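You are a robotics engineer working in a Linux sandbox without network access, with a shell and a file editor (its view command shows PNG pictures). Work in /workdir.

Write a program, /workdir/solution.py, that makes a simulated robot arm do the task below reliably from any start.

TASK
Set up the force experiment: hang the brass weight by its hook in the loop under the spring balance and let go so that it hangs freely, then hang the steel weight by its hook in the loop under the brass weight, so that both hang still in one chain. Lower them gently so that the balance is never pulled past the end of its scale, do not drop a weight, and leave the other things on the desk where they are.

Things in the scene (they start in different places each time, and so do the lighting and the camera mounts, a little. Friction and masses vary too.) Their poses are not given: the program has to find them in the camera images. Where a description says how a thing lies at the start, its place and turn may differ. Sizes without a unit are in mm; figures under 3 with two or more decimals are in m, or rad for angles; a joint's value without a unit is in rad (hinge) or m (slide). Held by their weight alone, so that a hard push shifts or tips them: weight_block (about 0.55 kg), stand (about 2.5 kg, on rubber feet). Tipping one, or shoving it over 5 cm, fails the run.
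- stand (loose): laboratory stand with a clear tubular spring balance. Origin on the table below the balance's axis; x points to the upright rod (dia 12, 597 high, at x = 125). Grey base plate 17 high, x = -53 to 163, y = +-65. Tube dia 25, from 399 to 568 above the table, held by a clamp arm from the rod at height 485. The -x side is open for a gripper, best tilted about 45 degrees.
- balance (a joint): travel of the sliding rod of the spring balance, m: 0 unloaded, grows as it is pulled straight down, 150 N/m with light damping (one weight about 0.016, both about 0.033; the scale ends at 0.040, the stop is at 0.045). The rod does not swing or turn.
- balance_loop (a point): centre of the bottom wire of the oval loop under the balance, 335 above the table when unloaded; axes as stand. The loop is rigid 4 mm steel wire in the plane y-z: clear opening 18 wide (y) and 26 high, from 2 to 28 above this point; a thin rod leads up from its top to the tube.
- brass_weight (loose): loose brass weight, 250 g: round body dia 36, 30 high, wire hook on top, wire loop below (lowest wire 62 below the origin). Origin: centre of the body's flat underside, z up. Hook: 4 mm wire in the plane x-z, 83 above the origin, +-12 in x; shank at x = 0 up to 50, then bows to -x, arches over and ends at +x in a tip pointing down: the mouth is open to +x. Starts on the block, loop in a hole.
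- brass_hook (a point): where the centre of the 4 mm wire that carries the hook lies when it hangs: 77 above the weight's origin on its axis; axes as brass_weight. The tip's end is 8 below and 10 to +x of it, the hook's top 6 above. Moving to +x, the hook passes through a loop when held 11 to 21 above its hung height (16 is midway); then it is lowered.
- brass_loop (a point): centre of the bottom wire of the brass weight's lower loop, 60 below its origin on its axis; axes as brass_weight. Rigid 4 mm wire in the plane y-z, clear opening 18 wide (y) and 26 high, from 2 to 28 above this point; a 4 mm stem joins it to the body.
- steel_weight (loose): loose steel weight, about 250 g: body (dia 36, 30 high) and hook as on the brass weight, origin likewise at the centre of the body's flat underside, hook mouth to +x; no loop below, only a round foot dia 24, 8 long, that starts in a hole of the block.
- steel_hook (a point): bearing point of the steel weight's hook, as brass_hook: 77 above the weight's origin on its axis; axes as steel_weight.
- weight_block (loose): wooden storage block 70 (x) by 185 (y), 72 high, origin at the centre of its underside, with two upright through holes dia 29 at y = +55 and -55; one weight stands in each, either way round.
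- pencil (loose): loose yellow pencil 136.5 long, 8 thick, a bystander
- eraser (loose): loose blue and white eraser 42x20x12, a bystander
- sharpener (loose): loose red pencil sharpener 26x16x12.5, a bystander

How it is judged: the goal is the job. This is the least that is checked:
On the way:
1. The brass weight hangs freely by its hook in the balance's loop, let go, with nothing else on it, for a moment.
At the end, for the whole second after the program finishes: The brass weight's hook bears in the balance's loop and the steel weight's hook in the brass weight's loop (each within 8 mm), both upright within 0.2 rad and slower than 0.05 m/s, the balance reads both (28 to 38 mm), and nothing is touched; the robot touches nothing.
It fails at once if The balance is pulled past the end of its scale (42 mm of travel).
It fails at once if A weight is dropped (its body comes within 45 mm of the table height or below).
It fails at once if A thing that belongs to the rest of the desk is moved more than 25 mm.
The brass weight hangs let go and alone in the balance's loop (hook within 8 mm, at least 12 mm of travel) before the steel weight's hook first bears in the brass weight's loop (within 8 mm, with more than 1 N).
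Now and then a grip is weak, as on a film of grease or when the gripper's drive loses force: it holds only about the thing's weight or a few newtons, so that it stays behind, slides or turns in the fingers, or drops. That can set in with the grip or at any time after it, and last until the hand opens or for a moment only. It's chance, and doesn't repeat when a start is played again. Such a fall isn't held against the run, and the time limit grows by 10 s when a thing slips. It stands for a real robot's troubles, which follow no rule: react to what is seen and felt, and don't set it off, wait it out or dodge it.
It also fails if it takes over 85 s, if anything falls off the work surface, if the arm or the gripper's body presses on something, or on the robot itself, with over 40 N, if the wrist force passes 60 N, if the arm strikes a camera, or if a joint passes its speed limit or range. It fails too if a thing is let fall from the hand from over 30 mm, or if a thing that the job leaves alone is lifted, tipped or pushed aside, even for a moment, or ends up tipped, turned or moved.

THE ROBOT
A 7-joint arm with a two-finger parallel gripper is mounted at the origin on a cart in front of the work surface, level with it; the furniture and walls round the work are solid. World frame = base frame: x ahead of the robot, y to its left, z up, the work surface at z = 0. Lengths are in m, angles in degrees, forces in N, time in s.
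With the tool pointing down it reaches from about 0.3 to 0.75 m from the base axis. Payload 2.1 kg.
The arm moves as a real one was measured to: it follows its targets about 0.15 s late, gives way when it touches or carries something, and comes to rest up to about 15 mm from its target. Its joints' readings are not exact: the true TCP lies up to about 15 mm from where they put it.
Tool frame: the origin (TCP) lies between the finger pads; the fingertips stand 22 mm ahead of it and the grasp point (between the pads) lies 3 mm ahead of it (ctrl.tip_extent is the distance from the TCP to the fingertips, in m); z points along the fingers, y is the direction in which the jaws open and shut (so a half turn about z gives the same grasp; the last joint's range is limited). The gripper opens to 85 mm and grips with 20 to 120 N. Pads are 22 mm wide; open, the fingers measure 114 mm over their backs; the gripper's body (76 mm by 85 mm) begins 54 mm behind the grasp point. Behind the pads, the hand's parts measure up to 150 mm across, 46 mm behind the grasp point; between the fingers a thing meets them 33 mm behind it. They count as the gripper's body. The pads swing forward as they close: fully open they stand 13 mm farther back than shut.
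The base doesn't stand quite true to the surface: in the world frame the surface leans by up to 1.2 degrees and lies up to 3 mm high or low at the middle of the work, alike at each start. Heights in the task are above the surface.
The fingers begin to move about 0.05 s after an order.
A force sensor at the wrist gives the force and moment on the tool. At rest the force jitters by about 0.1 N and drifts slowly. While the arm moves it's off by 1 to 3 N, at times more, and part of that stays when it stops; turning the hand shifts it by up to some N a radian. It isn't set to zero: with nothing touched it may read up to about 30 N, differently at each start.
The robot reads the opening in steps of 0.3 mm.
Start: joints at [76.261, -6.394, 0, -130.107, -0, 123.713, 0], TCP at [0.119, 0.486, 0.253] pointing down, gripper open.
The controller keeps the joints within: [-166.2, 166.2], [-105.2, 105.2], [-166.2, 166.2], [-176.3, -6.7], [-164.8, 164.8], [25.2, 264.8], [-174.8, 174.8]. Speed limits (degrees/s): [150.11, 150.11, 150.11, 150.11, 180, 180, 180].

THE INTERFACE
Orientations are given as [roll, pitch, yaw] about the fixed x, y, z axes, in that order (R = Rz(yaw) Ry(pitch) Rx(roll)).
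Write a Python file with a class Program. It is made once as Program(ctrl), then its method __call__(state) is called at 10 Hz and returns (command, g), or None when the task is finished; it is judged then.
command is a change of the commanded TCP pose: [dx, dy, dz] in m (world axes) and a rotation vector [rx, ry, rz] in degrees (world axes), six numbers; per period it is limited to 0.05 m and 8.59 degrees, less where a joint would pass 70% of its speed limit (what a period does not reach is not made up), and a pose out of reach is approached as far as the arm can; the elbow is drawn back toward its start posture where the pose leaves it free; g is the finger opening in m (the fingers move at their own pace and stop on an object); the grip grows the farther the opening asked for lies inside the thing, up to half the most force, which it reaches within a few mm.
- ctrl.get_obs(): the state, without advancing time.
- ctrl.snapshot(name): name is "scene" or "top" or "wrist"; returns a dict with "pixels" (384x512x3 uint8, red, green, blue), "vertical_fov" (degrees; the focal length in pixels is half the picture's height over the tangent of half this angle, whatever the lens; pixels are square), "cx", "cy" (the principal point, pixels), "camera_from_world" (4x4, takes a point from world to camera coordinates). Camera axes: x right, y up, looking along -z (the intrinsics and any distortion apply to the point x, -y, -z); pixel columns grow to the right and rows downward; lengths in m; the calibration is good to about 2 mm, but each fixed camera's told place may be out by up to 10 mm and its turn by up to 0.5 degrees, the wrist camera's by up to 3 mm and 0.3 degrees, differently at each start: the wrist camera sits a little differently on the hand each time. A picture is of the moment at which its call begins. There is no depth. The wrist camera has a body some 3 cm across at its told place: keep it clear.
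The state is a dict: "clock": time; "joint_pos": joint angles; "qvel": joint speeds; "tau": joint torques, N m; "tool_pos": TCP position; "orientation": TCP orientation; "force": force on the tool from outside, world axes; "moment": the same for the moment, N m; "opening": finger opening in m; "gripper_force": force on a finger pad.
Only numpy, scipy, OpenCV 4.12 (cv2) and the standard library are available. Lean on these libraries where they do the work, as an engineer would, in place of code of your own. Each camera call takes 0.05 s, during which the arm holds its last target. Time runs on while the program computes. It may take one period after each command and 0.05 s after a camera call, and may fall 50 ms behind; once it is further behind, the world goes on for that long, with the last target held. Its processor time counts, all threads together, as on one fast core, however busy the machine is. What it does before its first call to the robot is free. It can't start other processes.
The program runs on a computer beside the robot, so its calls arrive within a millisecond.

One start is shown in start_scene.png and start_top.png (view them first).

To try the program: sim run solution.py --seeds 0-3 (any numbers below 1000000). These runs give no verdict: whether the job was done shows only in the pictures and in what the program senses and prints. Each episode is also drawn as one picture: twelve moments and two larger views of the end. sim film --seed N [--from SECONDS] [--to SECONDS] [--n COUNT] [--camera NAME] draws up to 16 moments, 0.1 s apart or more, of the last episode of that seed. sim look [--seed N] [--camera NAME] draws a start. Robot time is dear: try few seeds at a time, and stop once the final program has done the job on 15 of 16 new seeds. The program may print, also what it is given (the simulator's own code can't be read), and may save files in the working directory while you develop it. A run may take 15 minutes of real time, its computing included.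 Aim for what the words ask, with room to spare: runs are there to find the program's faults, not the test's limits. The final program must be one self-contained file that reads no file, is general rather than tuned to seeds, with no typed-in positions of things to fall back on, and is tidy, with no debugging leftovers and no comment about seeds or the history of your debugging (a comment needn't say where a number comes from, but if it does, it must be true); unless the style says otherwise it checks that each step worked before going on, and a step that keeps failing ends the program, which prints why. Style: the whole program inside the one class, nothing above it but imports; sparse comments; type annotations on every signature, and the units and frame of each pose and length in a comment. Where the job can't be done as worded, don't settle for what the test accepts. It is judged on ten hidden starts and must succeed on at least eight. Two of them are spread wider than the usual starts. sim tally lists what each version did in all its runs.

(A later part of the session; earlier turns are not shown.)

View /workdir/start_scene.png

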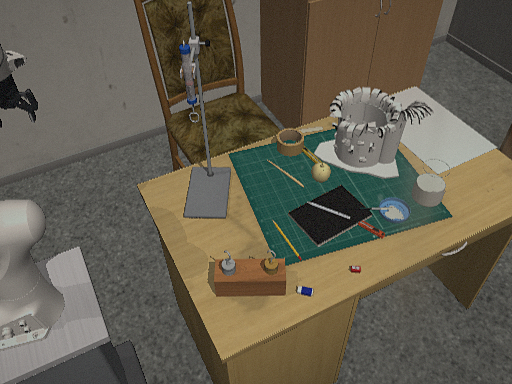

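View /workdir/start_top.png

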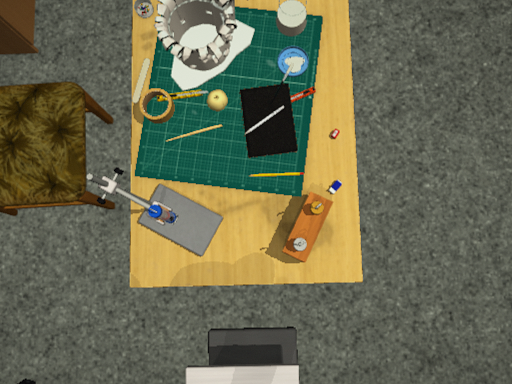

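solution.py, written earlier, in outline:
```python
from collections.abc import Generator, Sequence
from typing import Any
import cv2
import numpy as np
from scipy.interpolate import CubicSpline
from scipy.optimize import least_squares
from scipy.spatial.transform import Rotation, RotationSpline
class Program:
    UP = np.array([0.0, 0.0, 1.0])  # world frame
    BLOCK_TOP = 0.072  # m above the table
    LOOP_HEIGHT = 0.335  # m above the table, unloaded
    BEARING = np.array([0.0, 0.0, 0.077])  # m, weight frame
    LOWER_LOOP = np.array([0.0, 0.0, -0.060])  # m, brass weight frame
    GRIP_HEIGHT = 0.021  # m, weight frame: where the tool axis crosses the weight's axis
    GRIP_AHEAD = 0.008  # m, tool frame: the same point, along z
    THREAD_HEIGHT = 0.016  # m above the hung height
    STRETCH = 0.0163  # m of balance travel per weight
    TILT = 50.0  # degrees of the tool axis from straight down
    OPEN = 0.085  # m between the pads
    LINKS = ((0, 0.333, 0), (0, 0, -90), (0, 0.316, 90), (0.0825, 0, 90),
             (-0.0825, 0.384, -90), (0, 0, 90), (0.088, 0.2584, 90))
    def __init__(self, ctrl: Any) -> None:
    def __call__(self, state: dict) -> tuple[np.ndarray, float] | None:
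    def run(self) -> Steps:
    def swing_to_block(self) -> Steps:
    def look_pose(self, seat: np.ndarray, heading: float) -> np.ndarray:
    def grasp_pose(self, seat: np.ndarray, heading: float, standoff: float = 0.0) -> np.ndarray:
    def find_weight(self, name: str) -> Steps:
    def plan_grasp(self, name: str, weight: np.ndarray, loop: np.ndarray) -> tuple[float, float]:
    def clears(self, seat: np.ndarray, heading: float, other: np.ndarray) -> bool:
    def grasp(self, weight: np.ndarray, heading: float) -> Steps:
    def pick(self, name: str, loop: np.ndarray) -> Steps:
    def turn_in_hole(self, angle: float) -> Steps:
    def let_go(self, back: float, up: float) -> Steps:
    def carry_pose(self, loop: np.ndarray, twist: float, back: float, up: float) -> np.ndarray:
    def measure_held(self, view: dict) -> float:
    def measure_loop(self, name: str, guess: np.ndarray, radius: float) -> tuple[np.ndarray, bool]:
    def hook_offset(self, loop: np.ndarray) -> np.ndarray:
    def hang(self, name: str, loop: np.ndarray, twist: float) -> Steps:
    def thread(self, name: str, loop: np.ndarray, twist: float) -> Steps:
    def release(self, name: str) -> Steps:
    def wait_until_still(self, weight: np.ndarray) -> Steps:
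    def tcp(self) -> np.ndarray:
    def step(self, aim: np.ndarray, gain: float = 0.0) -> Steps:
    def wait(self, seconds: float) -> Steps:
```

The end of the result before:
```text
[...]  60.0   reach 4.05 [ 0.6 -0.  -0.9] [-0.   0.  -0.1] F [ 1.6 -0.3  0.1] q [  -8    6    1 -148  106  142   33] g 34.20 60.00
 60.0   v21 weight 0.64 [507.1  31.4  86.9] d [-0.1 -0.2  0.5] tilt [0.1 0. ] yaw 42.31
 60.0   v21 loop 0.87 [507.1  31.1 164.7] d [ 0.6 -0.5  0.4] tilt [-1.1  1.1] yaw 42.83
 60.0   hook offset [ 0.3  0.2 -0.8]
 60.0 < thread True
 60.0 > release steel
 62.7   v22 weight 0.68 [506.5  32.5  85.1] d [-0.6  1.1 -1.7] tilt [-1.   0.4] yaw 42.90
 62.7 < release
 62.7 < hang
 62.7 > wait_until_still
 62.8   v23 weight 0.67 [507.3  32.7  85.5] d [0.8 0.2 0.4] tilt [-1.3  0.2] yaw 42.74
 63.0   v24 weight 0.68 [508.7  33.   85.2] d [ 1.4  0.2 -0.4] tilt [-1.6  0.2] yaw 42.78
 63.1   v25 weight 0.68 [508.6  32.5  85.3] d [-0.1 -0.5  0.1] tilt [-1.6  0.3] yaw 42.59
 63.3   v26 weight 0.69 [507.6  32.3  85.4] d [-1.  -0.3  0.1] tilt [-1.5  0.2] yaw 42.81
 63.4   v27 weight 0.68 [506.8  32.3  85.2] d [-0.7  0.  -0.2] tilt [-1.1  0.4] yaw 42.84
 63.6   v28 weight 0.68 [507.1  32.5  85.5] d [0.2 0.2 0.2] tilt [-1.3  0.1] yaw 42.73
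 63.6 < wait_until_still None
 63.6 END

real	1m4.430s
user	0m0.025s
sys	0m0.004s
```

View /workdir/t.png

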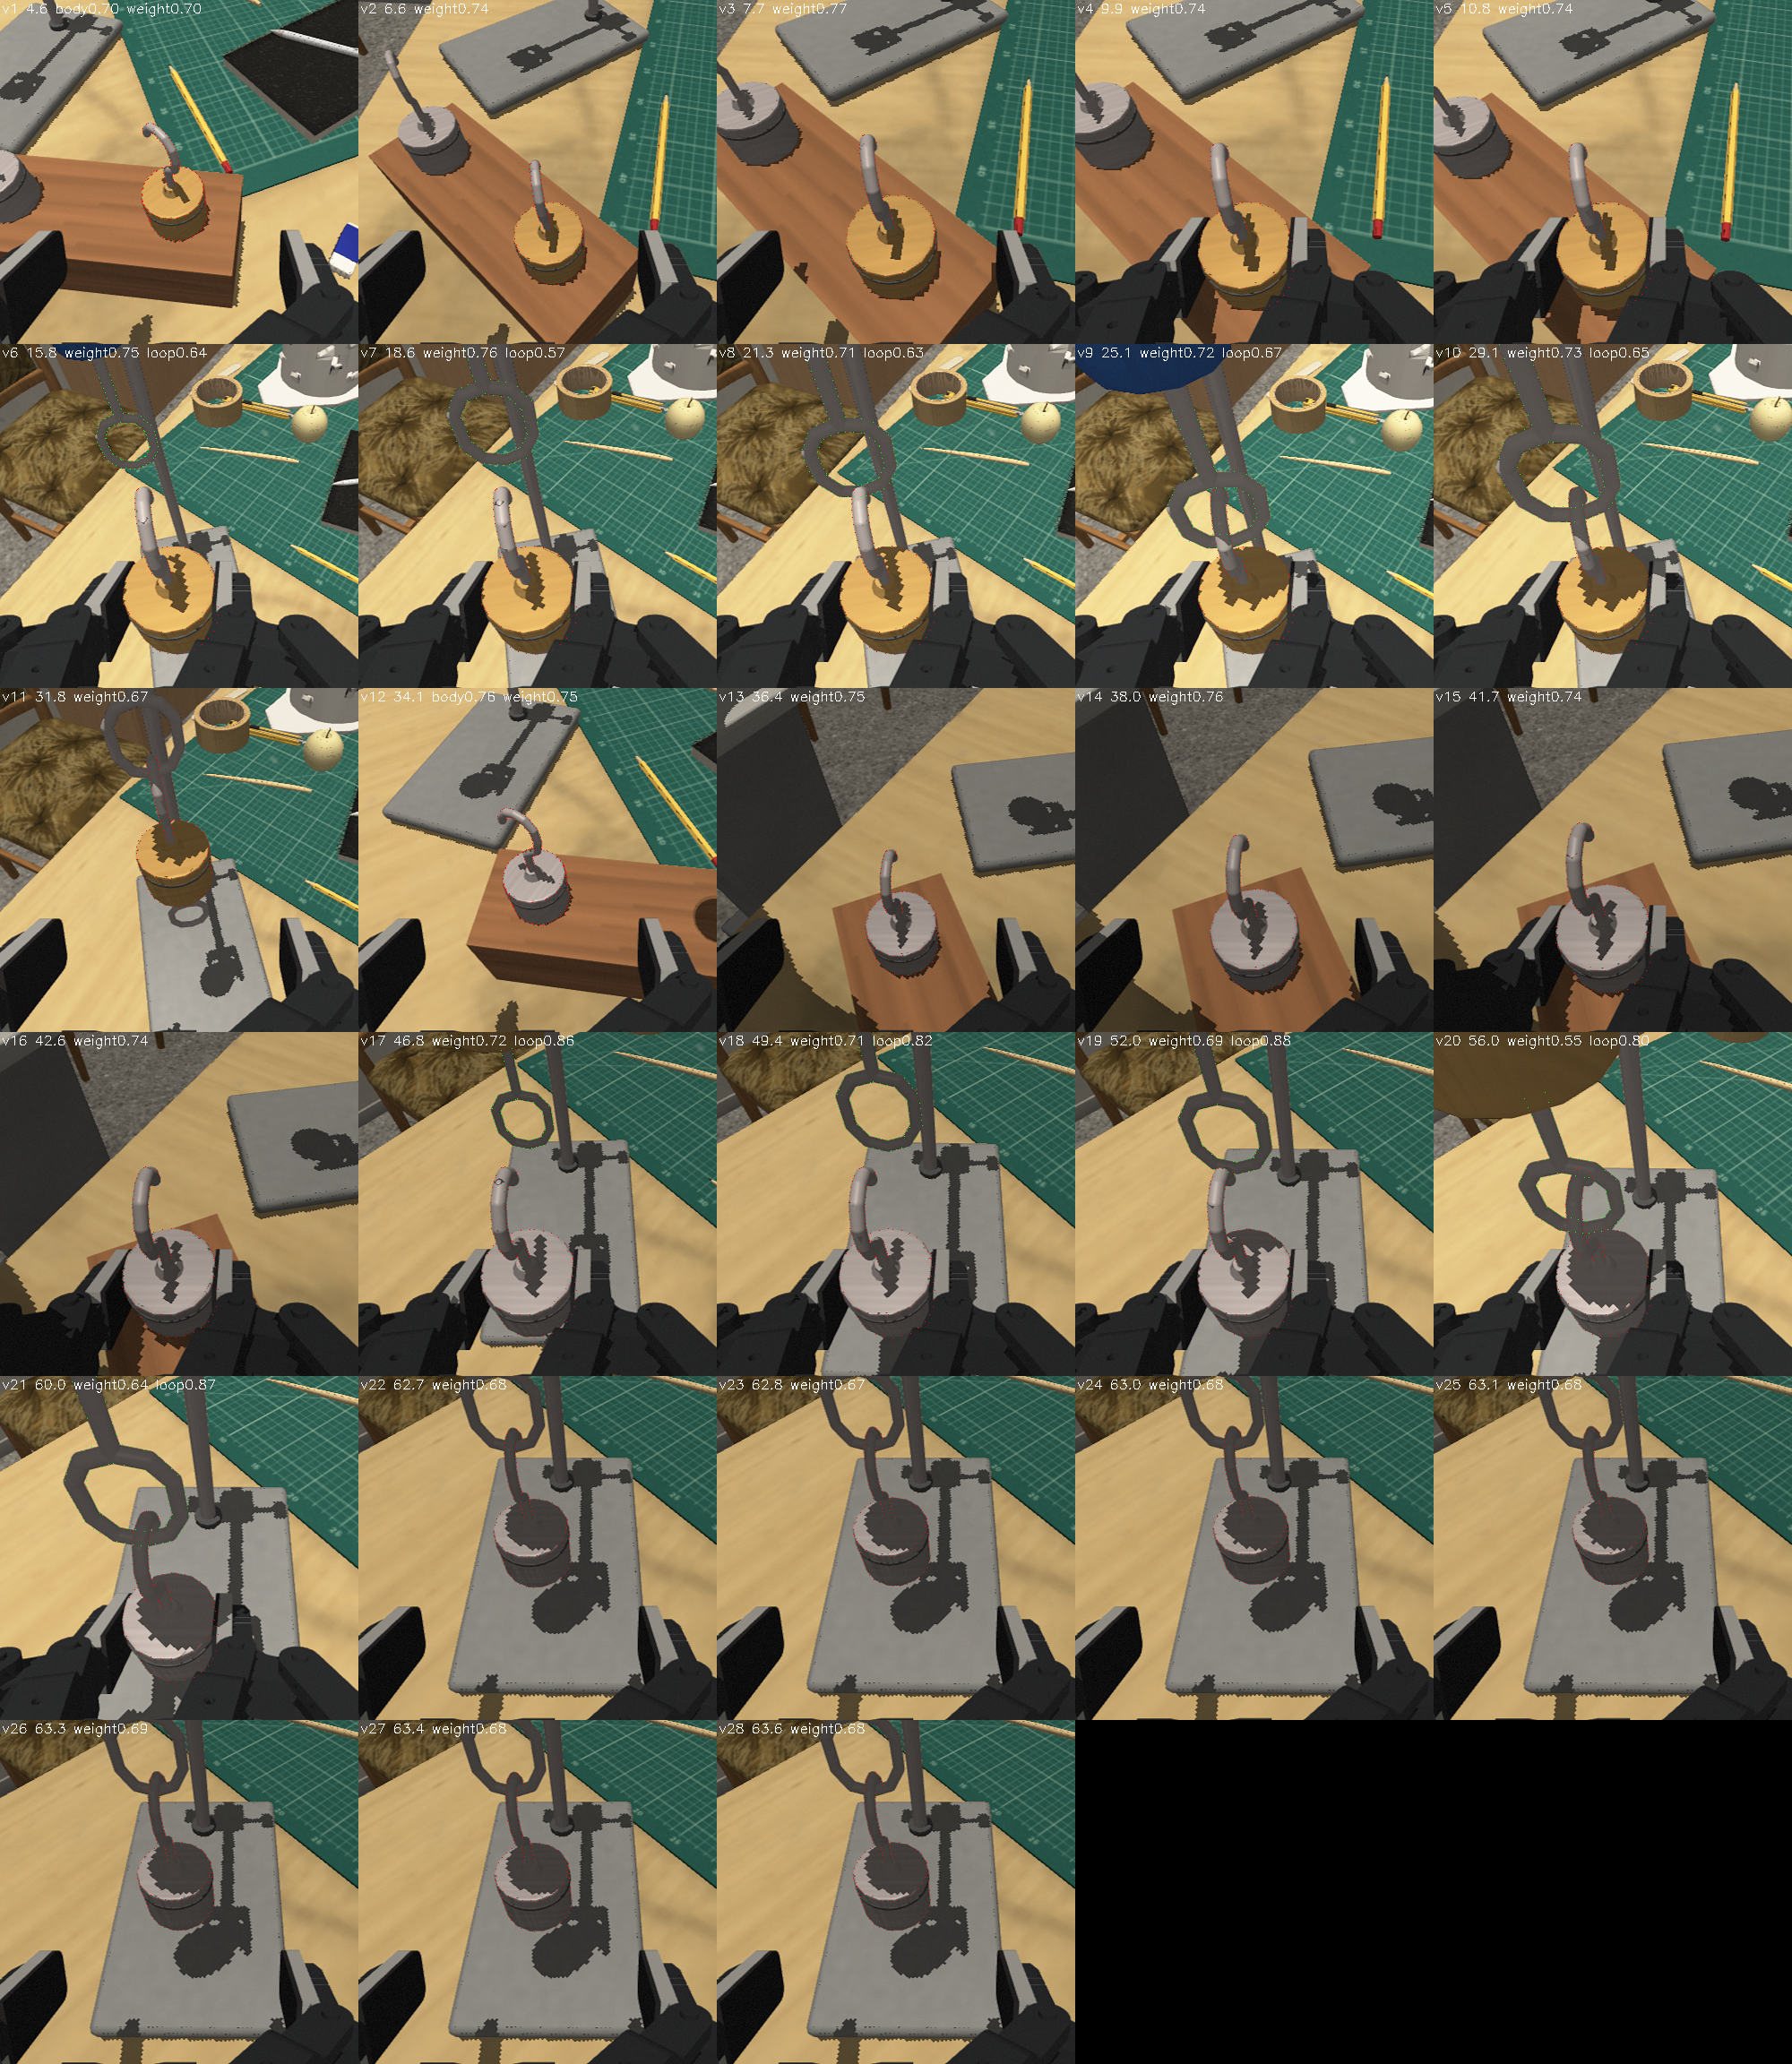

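```bash
cd /workdir; cat > tr.py <<'E'
import pickle,sys,numpy as np
from solution import Program as P,Rotation
np.set_printoptions(precision=1,suppress=True,linewidth=200,sign=' ',floatmode='fixed')
L,V=pickle.load(open(f'd/r{sys.argv[1]}.pkl','rb'))
R=[tuple(map(float,a.split('-'))) for a in sys.argv[2:]]
cmd=L[0][0]['tool_pos'].copy()
for st,aim,g,r in L:
    if r is None: break
    cmd+=r[0][:3]
    if any(a<=st['clock']<=b for a,b in R):
        e=(Rotation.from_euler('xyz',st['orientation'],degrees=True)*Rotation.from_matrix(aim[:3,:3]).inv()).as_rotvec(degrees=True)
        print(f"{st['clock']:.1f}",aim[:3,3]*1000,'e',(st['tool_pos']-aim[:3,3])*1000,e,'b',(cmd-aim[:3,3])*1000,'F',st['force']-L[0][0]['force'],f"{g*1000:.0f} {st['opening']*1000:.1f} {st['gripper_force']:.0f}")
q=np.array([abs(s['qvel']) for s,*_ in L]);print(q.max(0),[round(L[i][0]['clock'],1) for i in q.argmax(0)])
E
python3 tr.py 3806484 8.5-13 18.6-30.6
```

View /workdir/pics/film_15_3.png

```text
8.5 [ 599.9 -231.4   93.7] e [-0.6  1.2 -1.4] [-0.0 -0.3  0.3] b [-3.1  1.2  2.1] F [-0.6 -0.7 -0.6] 85 85.1 0
8.6 [ 599.9 -231.4   93.7] e [-0.7  0.7 -0.9] [-0.0 -0.4  0.3] b [-2.9  1.0  2.3] F [-0.4 -0.5 -0.5] 85 85.1 0
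8.7 [ 599.9 -231.4   93.7] e [-0.8  0.1 -0.3] [-0.0 -0.5  0.3] b [-2.6  1.0  2.4] F [-0.5 -0.6 -0.6] 85 85.1 0
8.8 [ 599.9 -231.4   93.7] e [-0.9 -0.1  0.1] [-0.0 -0.5  0.3] b [-2.6  1.0  2.4] F [-0.6 -0.4 -0.5] 74 85.1 0
8.9 [ 599.9 -231.4   93.7] e [-0.9 -0.1  0.3] [-0.0 -0.6  0.3] b [-2.6  1.0  2.4] F [-0.5 -0.6 -0.7] 64 79.3 0
9.0 [ 599.9 -231.4   93.7] e [-0.9 -0.0  0.5] [-0.0 -0.6  0.4] b [-2.6  1.0  2.4] F [-0.2 -0.6 -0.7] 53 68.5 0
9.1 [ 599.9 -231.4   93.7] e [-0.9  0.1  0.6] [-0.0 -0.6  0.4] b [-2.6  1.0  2.4] F [-0.3 -0.3 -0.7] 42 57.6 0
9.2 [ 599.9 -231.4   93.7] e [-1.0  0.0  0.8] [-0.1 -0.5  0.4] b [-2.6  1.0  2.4] F [-0.5 -0.5 -0.8] 39 46.8 0
9.3 [ 599.9 -231.4   93.7] e [-1.1 -0.1  0.9] [-0.1 -0.5  0.4] b [-2.6  1.0  2.4] F [-0.2 -0.6 -0.4] 36 39.0 0
9.4 [ 599.9 -231.4   93.7] e [-0.8 -0.1  1.2] [-0.1 -0.6  0.4] b [-2.6  1.0  2.4] F [-0.7 -0.9 -0.4] 32 35.9 4
9.5 [ 599.9 -231.4   93.7] e [-0.7 -0.3  1.4] [-0.1 -0.6  0.4] b [-2.6  1.0  2.4] F [-0.2 -0.8 -0.4] 29 34.2 60
9.6 [ 599.9 -231.4   93.7] e [-0.7 -0.3  1.4] [-0.1 -0.6  0.4] b [-2.6  1.0  2.4] F [-0.2 -0.8 -0.4] 26 34.2 60
9.7 [ 599.9 -231.4   93.7] e [-0.7 -0.3  1.4] [-0.1 -0.6  0.4] b [-2.6  1.0  2.4] F [-0.3 -0.8 -0.6] 26 34.2 60
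9.8 [ 599.9 -231.4   93.7] e [-0.7 -0.3  1.4] [-0.1 -0.6  0.4] b [-2.6  1.0  2.4] F [-0.1 -0.8 -0.5] 26 34.2 60
9.9 [ 599.8 -231.4   94.3] e [-0.7 -0.3  0.8] [-0.1 -0.6  0.4] b [-2.5  1.0  2.1] F [-0.0 -0.7 -0.5] 26 34.2 60
10.1 [ 599.8 -231.4   95.8] e [-0.6 -0.2 -0.7] [-0.1 -0.5  0.3] b [-2.3  1.1  1.7] F [-0.0 -0.7 -0.8] 26 34.2 60
10.2 [ 599.7 -231.5   98.0] e [-0.6 -0.2 -2.9] [-0.1 -0.4  0.2] b [-2.1  1.2  1.5] F [-0.0 -0.7 -1.1] 26 34.2 60
10.2 [ 599.6 -231.5  100.6] e [-0.5 -0.1 -5.4] [-0.1 -0.2  0.2] b [-1.9  1.2  1.7] F [-0.2 -0.9 -1.8] 26 34.2 60
10.3 [ 599.4 -231.6  103.3] e [-0.4  0.0 -8.0] [-0.1 -0.0  0.1] b [-1.7  1.2  2.4] F [-0.5 -0.8 -2.7] 26 34.2 60
10.4 [ 599.3 -231.6  105.9] e [ -0.3   0.1 -10.3] [-0.1  0.1 -0.0] b [-1.6  1.2  3.6] F [-0.8 -0.7 -3.4] 26 34.2 60
10.6 [ 599.2 -231.6  108.1] e [  0.3  -0.0 -10.9] [-0.1  0.2 -0.2] b [-1.6  1.2  5.2] F [-0.6 -0.4 -3.3] 26 34.2 60
10.7 [ 599.2 -231.7  109.6] e [ 1.5 -0.5 -9.1] [-0.2  0.0 -0.3] b [-2.0  1.4  6.5] F [-1.1 -0.6 -4.1] 26 34.2 60
10.8 [ 599.1 -231.7  110.1] e [ 2.8 -1.3 -5.5] [-0.4 -0.2 -0.4] b [-2.6  1.7  7.4] F [-0.2 -0.3 -3.6] 26 34.2 60
10.8 [ 599.1 -231.7  111.0] e [ 3.7 -2.1 -2.8] [-0.6 -0.4 -0.5] b [-3.6  2.3  7.7] F [-0.1 -0.3 -3.0] 26 34.2 60
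11.0 [ 599.1 -231.7  113.5] e [ 4.0 -2.4 -2.8] [-0.7 -0.5 -0.4] b [-4.5  2.9  7.6] F [-0.1 -0.7 -2.9] 26 34.2 60
11.1 [ 599.1 -231.7  117.2] e [ 3.5 -2.1 -6.7] [-0.7 -0.4 -0.4] b [-5.4  3.4  7.7] F [-0.3 -0.6 -3.2] 26 34.2 60
11.2 [ 599.1 -231.7  122.0] e [  3.4  -1.7 -11.2] [-0.6 -0.4 -0.4] b [-6.3  3.8  8.4] F [-0.4 -0.3 -3.4] 26 34.2 60
11.3 [ 599.1 -231.7  127.6] e [  3.7  -1.6 -14.9] [-0.5 -0.5 -0.5] b [-7.2  4.2  9.5] F [-0.6 -0.9 -4.2] 26 34.2 60
11.4 [ 599.1 -231.7  133.7] e [  3.3  -1.3 -16.4] [-0.4 -0.4 -0.4] b [-8.0  4.5 10.7] F [-0.4 -0.4 -4.2] 26 34.2 60
11.5 [ 599.1 -231.7  140.1] e [  2.6  -1.0 -16.0] [-0.3 -0.4 -0.3] b [-8.7  4.8 11.5] F [-0.6 -0.5 -3.5] 26 34.2 60
11.6 [ 599.1 -231.7  146.5] e [  1.6  -0.9 -14.5] [-0.3 -0.2 -0.1] b [-9.1  5.0 12.0] F [-0.4 -0.7 -3.3] 26 34.2 60
11.7 [ 599.1 -231.7  152.6] e [  0.7  -0.8 -12.7] [-0.2 -0.1 -0.0] b [-9.3  5.2 12.0] F [-0.6 -0.6 -2.9] 26 34.2 60
11.8 [ 599.1 -231.7  158.2] e [ -0.1  -0.6 -10.9] [-0.2 -0.0  0.1] b [-9.2  5.3 11.8] F [-1.0 -0.4 -3.4] 26 34.2 60
11.9 [ 599.1 -231.7  163.0] e [-0.7 -0.4 -9.3] [-0.2  0.1  0.1] b [-9.1  5.4 11.5] F [ 0.0 -0.5 -2.7] 26 34.2 60
12.0 [ 599.1 -231.7  166.8] e [-1.1 -0.2 -7.6] [-0.2  0.1  0.2] b [-8.8  5.5 11.3] F [-0.3 -0.2 -3.3] 26 34.2 60
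12.1 [ 599.1 -231.7  169.3] e [-1.4 -0.0 -5.4] [-0.3  0.2  0.2] b [-8.4  5.5 11.1] F [-0.6 -0.8 -2.7] 26 34.2 60
12.2 [ 599.1 -231.7  170.1] e [-1.6  0.0 -2.6] [-0.3  0.2  0.2] b [-8.0  5.5 10.9] F [-0.8 -0.7 -2.8] 26 34.2 60
12.3 [ 599.4 -231.8  171.6] e [-2.0  0.2 -1.5] [-0.3  0.2  0.2] b [-8.0  5.5 10.9] F [-0.7 -0.5 -2.6] 26 34.2 60
12.4 [ 600.1 -232.2  176.0] e [-2.7  0.5 -4.5] [-0.3  0.2  0.1] b [-8.0  5.5 10.9] F [-0.4 -0.7 -2.6] 26 34.2 60
12.5 [ 601.2 -232.9  183.0] e [ -3.8   1.3 -11.1] [-0.3  0.2  0.0] b [-8.0  5.5 10.9] F [-0.4 -0.8 -3.2] 26 34.2 60
12.6 [ 602.5 -233.6  192.4] e [ -5.2   2.4 -18.9] [-0.2  0.2 -0.2] b [-8.0  5.5 10.9] F [-0.4 -0.7 -3.7] 26 34.2 60
12.7 [ 603.8 -234.4  203.8] e [ -6.6   3.5 -25.6] [-0.2  0.3 -0.4] b [-8.0  5.5 10.9] F [-0.6  0.1 -4.2] 26 34.2 60
12.8 [ 604.5 -234.8  216.8] e [ -6.8   3.7 -29.7] [-0.2  0.3 -0.6] b [-8.0  5.5 10.9] F [-0.6 -0.9 -3.6] 26 34.2 60
12.9 [ 603.9 -234.4  230.9] e [ -5.0   2.8 -31.6] [-0.3  0.2 -0.5] b [-8.0  5.5 10.9] F [ 0.4 -0.2 -3.6] 26 34.2 60
13.0 [ 600.8 -232.7  245.4] e [ -1.0   0.5 -32.6] [-0.4  0.2  0.3] b [-8.0  5.5 10.9] F [-0.4 -0.4 -3.3] 26 34.2 60
18.6 [ 473.6    8.5  297.6] e [ 0.4 -0.8 -1.6] [-0.4  0.0  0.4] b [-3.9  0.3  7.3] F [-0.4 -0.1 -3.1] 26 34.2 60
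18.8 [ 475.1    9.6  298.2] e [-2.0 -1.5 -1.6] [-0.2  0.1  0.3] b [-3.9  0.3  7.5] F [-0.6 -0.2 -3.1] 26 34.2 60
18.9 [ 477.1   11.1  299.0] e [-4.2 -2.7 -1.7] [-0.1  0.0  0.3] b [-3.7  0.3  7.6] F [-0.4 -0.4 -3.0] 26 34.2 60
19.0 [ 479.1   12.6  299.8] e [-6.0 -3.4 -2.0] [ 0.0  0.0  0.4] b [-3.2  0.4  7.7] F [-0.6 -0.5 -3.0] 26 34.2 60
19.1 [ 480.6   13.7  300.5] e [-7.3 -3.0 -2.4] [-0.0  0.1  0.4] b [-2.2  0.5  7.9] F [-0.6 -0.5 -3.2] 26 34.2 60
19.2 [ 481.2   14.2  300.7] e [-7.7 -1.5 -2.4] [-0.1  0.1  0.4] b [-0.8  0.5  8.3] F [-0.4 -0.6 -3.3] 26 34.2 60
19.3 [ 481.2   14.2  300.7] e [-7.1  0.4 -1.6] [-0.1  0.1  0.3] b [ 1.1  0.2  8.7] F [-0.4 -0.2 -3.1] 26 34.2 60
19.4 [ 481.2   14.2  300.7] e [-6.0  1.6  0.1] [-0.1 -0.0  0.2] b [ 2.9 -0.3  8.6] F [-0.4 -0.7 -3.2] 26 34.2 60
19.5 [ 481.2   14.2  300.7] e [-4.9  1.8  2.0] [-0.1 -0.2  0.1] b [ 4.4 -0.8  8.1] F [-0.4 -0.6 -3.3] 26 34.2 60
19.6 [ 481.2   14.2  300.7] e [-3.8  1.2  3.1] [ 0.0 -0.3 -0.0] b [ 5.5 -1.2  7.1] F [-0.7 -0.5 -2.9] 26 34.2 60
19.7 [ 481.2   14.2  300.7] e [-2.6  0.6  3.1] [ 0.2 -0.3 -0.1] b [ 6.3 -1.3  6.2] F [-0.2 -0.1 -2.8] 26 34.2 60
19.8 [ 481.2   14.2  300.7] e [-1.4  0.1  2.2] [ 0.3 -0.1 -0.2] b [ 6.8 -1.4  5.5] F [-0.2 -0.7 -2.8] 26 34.2 60
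19.9 [ 481.2   14.2  300.7] e [-0.3 -0.0  1.0] [ 0.4  0.0 -0.3] b [ 6.8 -1.4  5.2] F [-0.6 -0.1 -2.7] 26 34.2 60
20.0 [ 481.2   14.2  300.7] e [ 0.7 -0.1 -0.2] [ 0.4  0.2 -0.4] b [ 6.6 -1.4  5.3] F [-0.7  0.1 -2.6] 26 34.2 60
20.1 [ 481.2   14.2  300.7] e [ 1.4  0.0 -0.9] [ 0.4  0.3 -0.4] b [ 6.2 -1.4  5.6] F [-0.6 -0.5 -3.3] 26 34.2 60
20.2 [ 481.2   14.2  300.7] e [ 1.7  0.1 -1.1] [ 0.4  0.3 -0.4] b [ 5.7 -1.4  5.9] F [-0.6 -0.3 -3.0] 26 34.2 60
20.3 [ 481.2   14.2  300.7] e [ 1.7  0.0 -1.1] [ 0.3  0.3 -0.4] b [ 5.2 -1.4  6.2] F [-0.9 -0.2 -3.0] 26 34.2 60
20.4 [ 481.2   14.2  300.7] e [ 1.8 -0.1 -1.0] [ 0.2  0.3 -0.3] b [ 4.7 -1.4  6.5] F [-0.9 -0.3 -3.0] 26 34.2 60
20.5 [ 481.2   14.2  300.7] e [ 1.8 -0.2 -1.0] [ 0.2  0.3 -0.3] b [ 4.1 -1.3  6.8] F [-0.8 -0.2 -3.0] 26 34.2 60
20.6 [ 481.2   14.2  300.7] e [ 1.9 -0.3 -1.0] [ 0.1  0.2 -0.2] b [ 3.6 -1.2  7.1] F [-0.7 -0.3 -2.9] 26 34.2 60
20.7 [ 481.2   14.2  300.7] e [ 1.9 -0.4 -0.9] [ 0.0  0.2 -0.2] b [ 3.0 -1.1  7.4] F [-0.8 -0.4 -2.9] 26 34.2 60
20.8 [ 481.2   14.2  300.7] e [ 1.9 -0.4 -0.9] [-0.0  0.2 -0.1] b [ 2.4 -1.0  7.7] F [-0.7 -0.2 -2.9] 26 34.2 60
20.9 [ 481.2   14.2  300.7] e [ 2.0 -0.4 -0.9] [-0.0  0.2 -0.1] b [ 1.8 -0.9  7.9] F [-0.7 -0.4 -3.0] 26 34.2 60
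21.0 [ 481.2   14.2  300.7] e [ 2.0 -0.4 -0.8] [-0.1  0.2 -0.1] b [ 1.2 -0.8  8.2] F [-0.6 -0.2 -2.9] 26 34.2 60
21.1 [ 481.2   14.2  300.7] e [ 2.1 -0.4 -0.8] [-0.1  0.2 -0.1] b [ 0.6 -0.7  8.4] F [-0.7 -0.3 -2.9] 26 34.2 60
21.2 [ 481.2   14.2  300.7] e [ 2.1 -0.4 -0.7] [-0.1  0.2 -0.1] b [-0.1 -0.5  8.6] F [-0.5 -0.2 -3.0] 26 34.2 60
21.3 [ 481.6   14.4  300.8] e [ 1.8 -0.6 -0.5] [-0.1  0.1  0.0] b [-0.6 -0.5  8.7] F [-0.7 -0.4 -2.9] 26 34.2 60
21.4 [ 482.5   15.0  301.0] e [ 1.0 -1.1  0.2] [-0.0 -0.0  0.2] b [-1.2 -0.4  8.6] F [-0.6 -0.2 -2.9] 26 34.2 60
21.6 [ 483.5   15.7  301.2] e [ 0.0 -1.7  0.4] [ 0.0 -0.1  0.3] b [-1.7 -0.3  8.4] F [-0.8 -0.3 -3.0] 26 34.2 60
21.6 [ 484.4   16.2  301.4] e [-0.8 -1.9  0.5] [-0.1 -0.2  0.5] b [-1.9 -0.1  8.2] F [-0.7 -0.5 -3.0] 26 34.2 60
21.8 [ 484.8   16.5  301.5] e [-1.0 -1.3  0.5] [-0.2 -0.3  0.6] b [-2.0 -0.0  8.0] F [-0.8 -0.2 -2.8] 26 34.2 60
21.9 [ 484.8   16.5  301.5] e [-0.9 -0.4  0.6] [-0.4 -0.3  0.6] b [-1.8  0.0  7.8] F [-0.2 -0.2 -2.7] 26 34.2 60
21.9 [ 484.8   16.5  301.5] e [-0.8  0.2  0.7] [-0.6 -0.4  0.6] b [-1.6 -0.0  7.5] F [-0.7 -0.3 -2.8] 26 34.2 60
22.1 [ 485.1   16.7  301.5] e [-1.0  0.1  0.8] [-0.6 -0.4  0.6] b [-1.4 -0.1  7.3] F [-0.5 -0.3 -3.2] 26 34.2 60
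22.1 [ 485.8   17.4  301.5] e [-1.7 -0.7  0.8] [-0.6 -0.4  0.5] b [-1.3 -0.2  7.1] F [-0.5 -0.6 -3.1] 26 34.2 60
22.2 [ 486.9   18.3  301.5] e [-2.8 -1.8  0.8] [-0.5 -0.4  0.4] b [-1.0 -0.1  6.9] F [-0.7 -0.3 -3.1] 26 34.2 60
22.4 [ 488.3   19.5  301.5] e [-4.1 -2.6  0.9] [-0.4 -0.3  0.3] b [-0.6  0.0  6.7] F [-0.9 -0.1 -2.7] 26 34.2 60
22.4 [ 490.0   20.9  301.5] e [-5.7 -3.0  0.9] [-0.2 -0.2  0.3] b [ 0.0  0.1  6.5] F [-0.9 -0.5 -2.6] 26 34.2 60
22.6 [ 491.6   22.3  301.5] e [-7.4 -2.9  1.0] [-0.2 -0.2  0.3] b [ 1.1  0.2  6.2] F [-0.3 -0.7 -2.8] 26 34.2 60
22.6 [ 493.3   23.8  301.5] e [-9.1 -2.7  0.7] [-0.1 -0.1  0.3] b [ 2.5  0.1  6.0] F [-0.4 -0.6 -2.3] 26 34.2 60
22.8 [ 494.9   25.1  301.5] e [-10.3  -2.4   0.2] [-0.2 -0.0  0.4] b [ 4.2 -0.0  6.0] F [-0.3 -0.2 -3.0] 26 34.2 60
22.9 [ 496.4   26.3  301.5] e [-9.8 -2.1  0.2] [-0.2  0.0  0.4] b [ 5.9 -0.1  5.9] F [-0.5 -0.4 -3.1] 26 34.2 60
22.9 [ 497.5   27.3  301.5] e [-8.0 -1.6  0.4] [-0.1  0.1  0.3] b [ 7.3 -0.3  5.8] F [-0.6 -0.6 -2.2] 26 34.2 60
23.1 [ 498.2   27.9  301.5] e [-5.3 -0.9  0.4] [ 0.1  0.2  0.1] b [ 8.2 -0.4  5.7] F [-0.6 -0.2 -2.9] 26 34.2 60
23.1 [ 498.5   28.2  301.5] e [-2.4 -0.1 -0.0] [ 0.2  0.3 -0.1] b [ 8.5 -0.6  5.8] F [-0.2 -0.3 -3.0] 26 34.2 60
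23.2 [ 498.5   28.2  301.5] e [ 0.2  0.5 -0.7] [ 0.3  0.4 -0.3] b [ 8.4 -0.8  6.0] F [-0.3  0.1 -2.9] 26 34.2 60
23.4 [ 498.5   28.2  301.5] e [ 1.9  0.7 -1.2] [ 0.4  0.5 -0.5] b [ 7.8 -1.0  6.3] F [-0.2 -0.6 -2.9] 26 34.2 60
23.4 [ 498.5   28.2  301.5] e [ 2.7  0.5 -1.5] [ 0.5  0.6 -0.6] b [ 7.0 -1.2  6.8] F [-0.5 -0.1 -3.2] 26 34.2 60
23.6 [ 498.5   28.2  301.5] e [ 2.8  0.1 -1.5] [ 0.5  0.6 -0.7] b [ 6.2 -1.2  7.3] F [-0.5 -0.2 -3.0] 26 34.2 60
23.6 [ 498.5   28.2  301.5] e [ 2.8 -0.2 -1.6] [ 0.5  0.6 -0.7] b [ 5.3 -1.1  7.7] F [-0.5 -0.2 -3.0] 26 34.2 60
23.8 [ 498.5   28.2  301.5] e [ 2.8 -0.4 -1.6] [ 0.4  0.6 -0.7] b [ 4.5 -1.0  8.2] F [-0.6 -0.1 -3.0] 26 34.2 60
23.9 [ 498.5   28.2  301.5] e [ 2.8 -0.5 -1.6] [ 0.3  0.5 -0.6] b [ 3.6 -0.9  8.7] F [-0.8 -0.0 -2.9] 26 34.2 60
23.9 [ 498.5   28.2  301.5] e [ 2.8 -0.7 -1.6] [ 0.1  0.4 -0.4] b [ 2.8 -0.7  9.2] F [-0.7  0.0 -2.7] 26 34.2 60
24.1 [ 498.5   28.2  301.5] e [ 2.8 -0.7 -1.6] [-0.0  0.3 -0.3] b [ 2.0 -0.4  9.6] F [-0.4 -0.1 -2.7] 26 34.2 60
24.1 [ 498.5   28.2  301.5] e [ 2.8 -0.7 -1.4] [-0.2  0.2 -0.1] b [ 1.1 -0.2 10.0] F [-0.8 -0.2 -3.1] 26 34.2 60
24.2 [ 498.5   28.2  301.5] e [ 2.9 -0.6 -0.7] [-0.2  0.1 -0.1] b [ 0.3 -0.0 10.3] F [-0.5  0.0 -3.0] 26 34.2 60
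24.4 [ 498.5   28.2  301.5] e [ 2.9 -0.6  0.3] [-0.2 -0.1 -0.0] b [-0.6  0.1 10.2] F [-0.4  0.0 -3.1] 26 34.2 60
24.4 [ 498.5   28.2  301.5] e [ 3.0 -0.5  1.3] [-0.2 -0.2 -0.0] b [-1.5  0.3  9.8] F [-0.6 -0.5 -2.9] 26 34.2 60
24.6 [ 498.5   28.2  301.5] e [ 2.7 -0.5  1.7] [-0.2 -0.2 -0.0] b [-2.3  0.4  9.3] F [-0.5 -0.3 -2.9] 26 34.2 60
24.6 [ 498.5   28.2  301.5] e [ 2.0 -0.4  1.4] [-0.2 -0.2 -0.0] b [-2.9  0.6  8.9] F [-0.1 -0.3 -2.9] 26 34.2 60
24.8 [ 498.5   28.2  301.5] e [ 1.1 -0.4  0.7] [-0.2 -0.1 -0.0] b [-3.2  0.7  8.7] F [-0.4 -0.4 -3.0] 26 34.2 60
24.9 [ 498.5   28.2  301.5] e [ 0.2 -0.4  0.2] [-0.1 -0.1 -0.0] b [-3.3  0.8  8.6] F [-0.5 -0.3 -3.2] 26 34.2 60
24.9 [ 498.5   28.2  301.5] e [-0.3 -0.3 -0.1] [-0.1 -0.1 -0.0] b [-3.2  0.9  8.6] F [-0.5 -0.2 -2.8] 26 34.2 60
25.1 [ 498.5   28.2  301.3] e [-0.6 -0.2  0.1] [-0.1 -0.1 -0.0] b [-3.1  0.9  8.7] F [-0.5  0.1 -3.0] 26 34.2 60
25.2 [ 498.5   28.1  300.6] e [-0.6 -0.2  0.8] [-0.1 -0.1 -0.0] b [-2.9  1.0  8.7] F [-0.5 -0.0 -3.0] 26 34.2 60
25.3 [ 498.5   28.1  299.6] e [-0.7 -0.2  1.9] [-0.1 -0.1 -0.1] b [-2.8  1.0  8.6] F [-0.6 -0.0 -2.9] 26 34.2 60
25.4 [ 498.6   28.1  298.2] e [-0.7 -0.2  3.1] [-0.1 -0.1 -0.2] b [-2.6  1.1  8.4] F [-0.5 -0.0 -2.9] 26 34.2 60
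25.5 [ 498.6   28.1  296.6] e [-1.0 -0.1  4.4] [ 0.0 -0.0 -0.3] b [-2.3  1.1  8.1] F [-0.5 -0.3 -2.9] 26 34.2 60
25.6 [ 498.6   28.1  294.7] e [-1.5 -0.0  5.5] [ 0.1 -0.0 -0.4] b [-2.0  1.1  7.6] F [-0.4 -0.2 -2.9] 26 34.2 60
25.7 [ 498.7   28.1  292.6] e [-2.2 -0.1  6.6] [ 0.1 -0.1 -0.5] b [-1.4  1.1  7.0] F [-0.5 -0.7 -2.7] 26 34.2 60
25.8 [ 498.7   28.0  290.3] e [-3.0 -0.2  7.5] [ 0.1 -0.2 -0.6] b [-0.7  1.2  6.2] F [-0.3 -0.1 -2.5] 26 34.2 60
25.9 [ 498.8   28.0  288.0] e [-3.5 -0.5  8.1] [ 0.1 -0.3 -0.6] b [ 0.2  1.3  5.3] F [-0.5 -0.5 -2.4] 26 34.2 60
26.0 [ 498.8   28.0  285.6] e [-3.9 -0.8  7.7] [-0.0 -0.2 -0.6] b [ 1.1  1.5  4.5] F [-0.6 -0.0 -3.3] 26 34.2 60
26.1 [ 498.9   28.0  283.3] e [-4.3 -1.0  6.1] [-0.2 -0.1 -0.6] b [ 2.2  1.8  4.2] F [-0.4  0.6 -3.4] 26 34.2 60
26.2 [ 498.9   28.0  280.9] e [-4.8 -1.3  4.1] [-0.4  0.1 -0.6] b [ 3.3  2.1  4.4] F [ 0.3  0.1 -2.6] 26 34.2 60
26.3 [ 499.0   27.9  278.7] e [-4.7 -1.4  3.3] [-0.6  0.2 -0.7] b [ 4.5  2.5  4.7] F [ 0.2  0.1 -2.2] 26 34.2 60
26.4 [ 499.0   27.9  276.6] e [-3.7 -1.0  3.6] [-0.6  0.1 -0.6] b [ 5.4  2.8  4.8] F [ 0.5 -0.1 -1.9] 26 34.2 60
26.5 [ 499.1   27.9  274.7] e [-2.5 -0.4  3.9] [-0.5  0.1 -0.5] b [ 6.0  2.9  4.9] F [-0.5 -0.0 -1.7] 26 34.2 60
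26.6 [ 499.1   27.9  273.1] e [-1.5 -0.1  3.6] [-0.4  0.1 -0.4] b [ 6.3  2.9  4.8] F [-0.1 -0.7 -1.2] 26 34.2 60
26.7 [ 499.1   27.9  271.7] e [-0.5  0.3  3.2] [-0.2  0.0 -0.3] b [ 6.5  2.9  4.8] F [-0.3 -0.4 -1.2] 26 34.2 60
26.8 [ 499.2   27.9  270.6] e [ 0.2  0.7  2.7] [-0.1  0.0 -0.2] b [ 6.4  2.7  4.7] F [-0.2 -0.7 -1.2] 26 34.2 60
26.9 [ 499.2   27.8  270.0] e [ 0.5  0.9  1.8] [-0.1  0.0 -0.1] b [ 6.2  2.4  4.7] F [-0.8 -0.9 -1.1] 26 34.2 60
27.0 [ 499.2   27.8  269.8] e [ 0.6  0.9  0.9] [-0.0  0.0  0.0] b [ 6.1  2.2  4.7] F [-0.7 -0.7 -0.9] 26 34.2 60
27.1 [ 499.2   27.8  269.8] e [ 0.6  0.9  0.3] [ 0.1 -0.0  0.1] b [ 5.9  1.9  4.7] F [-0.9 -0.2 -0.9] 26 34.2 60
27.2 [ 499.2   27.8  269.8] e [ 0.7  0.9  0.1] [ 0.2 -0.1  0.2] b [ 5.7  1.7  4.6] F [-1.0 -0.2 -1.0] 26 34.2 60
27.3 [ 499.2   27.8  269.8] e [ 0.7  0.7  0.2] [ 0.2 -0.1  0.3] b [ 5.5  1.5  4.6] F [-1.1  0.2 -0.9] 26 34.2 60
27.4 [ 499.2   27.8  269.8] e [ 0.7  0.6  0.2] [ 0.3 -0.1  0.3] b [ 5.3  1.3  4.5] F [-0.8  0.4 -0.8] 26 34.2 60
27.5 [ 499.2   27.8  269.8] e [ 0.8  0.5  0.3] [ 0.3 -0.1  0.3] b [ 5.0  1.1  4.4] F [-1.0  0.5 -1.1] 26 34.2 60
27.6 [ 499.2   27.8  269.8] e [ 0.8  0.5  0.3] [ 0.2 -0.2  0.3] b [ 4.8  1.0  4.3] F [-0.9  0.2 -1.0] 26 34.2 60
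27.7 [ 499.2   27.8  269.8] e [ 0.8  0.4  0.4] [ 0.1 -0.2  0.3] b [ 4.6  0.8  4.2] F [-0.9  0.0 -0.9] 26 34.2 60
27.8 [ 499.2   27.8  269.8] e [ 0.8  0.4  0.4] [ 0.1 -0.2  0.3] b [ 4.3  0.7  4.1] F [-1.0  0.3 -0.9] 26 34.2 60
27.9 [ 499.2   27.8  269.8] e [ 0.8  0.3  0.5] [ 0.0 -0.2  0.2] b [ 4.1  0.6  4.0] F [-0.9  0.3 -1.1] 26 34.2 60
28.0 [ 499.2   27.8  269.8] e [ 0.8  0.3  0.5] [-0.1 -0.2  0.2] b [ 3.8  0.5  3.8] F [-0.9  0.1 -1.0] 26 34.2 60
28.1 [ 499.2   27.8  269.8] e [ 0.8  0.2  0.6] [-0.1 -0.2  0.2] b [ 3.6  0.5  3.6] F [-1.0  0.3 -0.9] 26 34.2 60
28.2 [ 499.2   27.8  269.8] e [ 0.8  0.1  0.6] [-0.1 -0.2  0.2] b [ 3.4  0.4  3.4] F [-1.0  0.3 -1.0] 26 34.2 60
28.3 [ 499.2   27.8  269.8] e [ 0.8  0.0  0.7] [-0.2 -0.2  0.2] b [ 3.1  0.4  3.2] F [-1.1  0.5 -0.9] 26 34.2 60
28.4 [ 499.2   27.8  269.8] e [ 0.8 -0.0  0.7] [-0.2 -0.2  0.1] b [ 2.9  0.4  3.0] F [-0.9  0.5 -0.8] 26 34.2 60
28.5 [ 499.2   27.8  269.8] e [ 0.8 -0.1  0.7] [-0.3 -0.2  0.1] b [ 2.6  0.5  2.8] F [-0.9  0.7 -0.9] 26 34.2 60
28.6 [ 499.2   27.8  269.8] e [ 0.8 -0.2  0.5] [-0.3 -0.2  0.1] b [ 2.3  0.5  2.7] F [-0.9  0.7 -0.9] 26 34.2 60
28.7 [ 499.2   27.8  269.8] e [ 0.8 -0.3  0.4] [-0.3 -0.2  0.1] b [ 2.1  0.6  2.6] F [-0.9  1.0 -0.9] 26 34.2 60
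28.8 [ 499.2   27.8  269.8] e [ 0.8 -0.3  0.2] [-0.3 -0.2  0.1] b [ 1.9  0.7  2.5] F [-0.9  0.9 -0.7] 26 34.2 60
28.9 [ 499.2   27.8  269.8] e [ 0.8 -0.3  0.1] [-0.3 -0.2  0.1] b [ 1.6  0.8  2.5] F [-0.8  1.0 -0.7] 26 34.2 60
29.0 [ 499.2   27.8  269.8] e [ 0.8 -0.3  0.1] [-0.3 -0.2  0.1] b [ 1.4  0.9  2.4] F [-0.8  1.0 -0.8] 26 34.2 60
29.1 [ 499.2   27.8  269.8] e [ 0.8 -0.3  0.1] [-0.3 -0.2  0.1] b [ 1.4  0.9  2.4] F [-0.9  1.0 -0.8] 27 34.2 60
29.2 [ 499.2   27.8  269.8] e [ 0.8 -0.3  0.2] [-0.2 -0.2  0.1] b [ 1.4  0.9  2.4] F [-1.0  1.2 -0.8] 29 34.2 60
29.4 [ 499.2   27.8  269.8] e [ 0.9 -0.3  0.2] [-0.2 -0.2  0.1] b [ 1.4  0.9  2.4] F [-1.0  1.0 -0.9] 30 34.2 60
29.4 [ 499.2   27.8  269.8] e [ 0.9 -0.3  0.2] [-0.2 -0.2  0.1] b [ 1.4  0.9  2.4] F [-1.0  1.0 -0.8] 32 34.2 60
29.6 [ 499.2   27.8  269.8] e [ 0.9 -0.3  0.2] [-0.2 -0.2  0.1] b [ 1.4  0.9  2.4] F [-1.0  0.9 -0.9] 33 34.2 60
29.6 [ 499.2   27.8  269.8] e [ 0.9 -0.3  0.2] [-0.2 -0.2  0.2] b [ 1.4  0.9  2.4] F [-1.0  0.9 -0.9] 34 34.2 60
29.8 [ 499.2   27.8  269.8] e [ 0.9 -0.3  0.2] [-0.2 -0.2  0.2] b [ 1.4  0.9  2.4] F [-0.7  1.0 -0.7] 36 34.6 44
29.9 [ 499.2   27.8  269.8] e [ 0.9 -0.4  0.2] [-0.2 -0.2  0.1] b [ 1.4  0.9  2.4] F [-0.8  0.8 -0.8] 37 35.9 5
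29.9 [ 499.2   27.8  269.8] e [ 0.9 -0.9  0.2] [-0.2 -0.2  0.1] b [ 1.4  0.9  2.4] F [-0.3 -0.1 -0.1] 39 37.3 0
30.1 [ 499.2   27.8  269.8] e [ 1.0 -2.1  0.2] [-0.2 -0.2 -0.1] b [ 1.4  0.9  2.4] F [-0.4 -0.2 -0.3] 40 38.6 0
30.1 [ 499.2   27.8  269.8] e [ 1.0 -2.6  0.2] [-0.2 -0.2 -0.1] b [ 1.4  0.9  2.4] F [-0.7 -0.3 -0.3] 49 40.0 0
30.2 [ 499.2   27.8  269.8] e [ 1.0 -2.5  0.2] [-0.2 -0.2 -0.1] b [ 1.4  0.9  2.4] F [-0.8 -0.3 -0.2] 58 45.8 0
30.4 [ 499.2   27.8  269.8] e [ 1.0 -2.4  0.2] [-0.2 -0.2 -0.1] b [ 1.4  0.9  2.4] F [-0.7 -0.4 -0.2] 67 54.9 0
30.4 [ 499.2   27.8  269.8] e [ 1.0 -2.4  0.2] [-0.3 -0.2 -0.1] b [ 1.4  0.9  2.4] F [-0.5 -0.4 -0.4] 76 63.7 0
30.6 [ 499.2   27.8  269.8] e [ 1.0 -2.4  0.2] [-0.3 -0.2 -0.1] b [ 1.4  0.9  2.4] F [-0.5 -0.5 -0.5] 85 72.9 0
[  48.7   96.0   34.4  132.0   90.3   49.4   45.8] [2.5, 13.9, 3.0, 14.3, 3.4, 44.9, 14.6]
```

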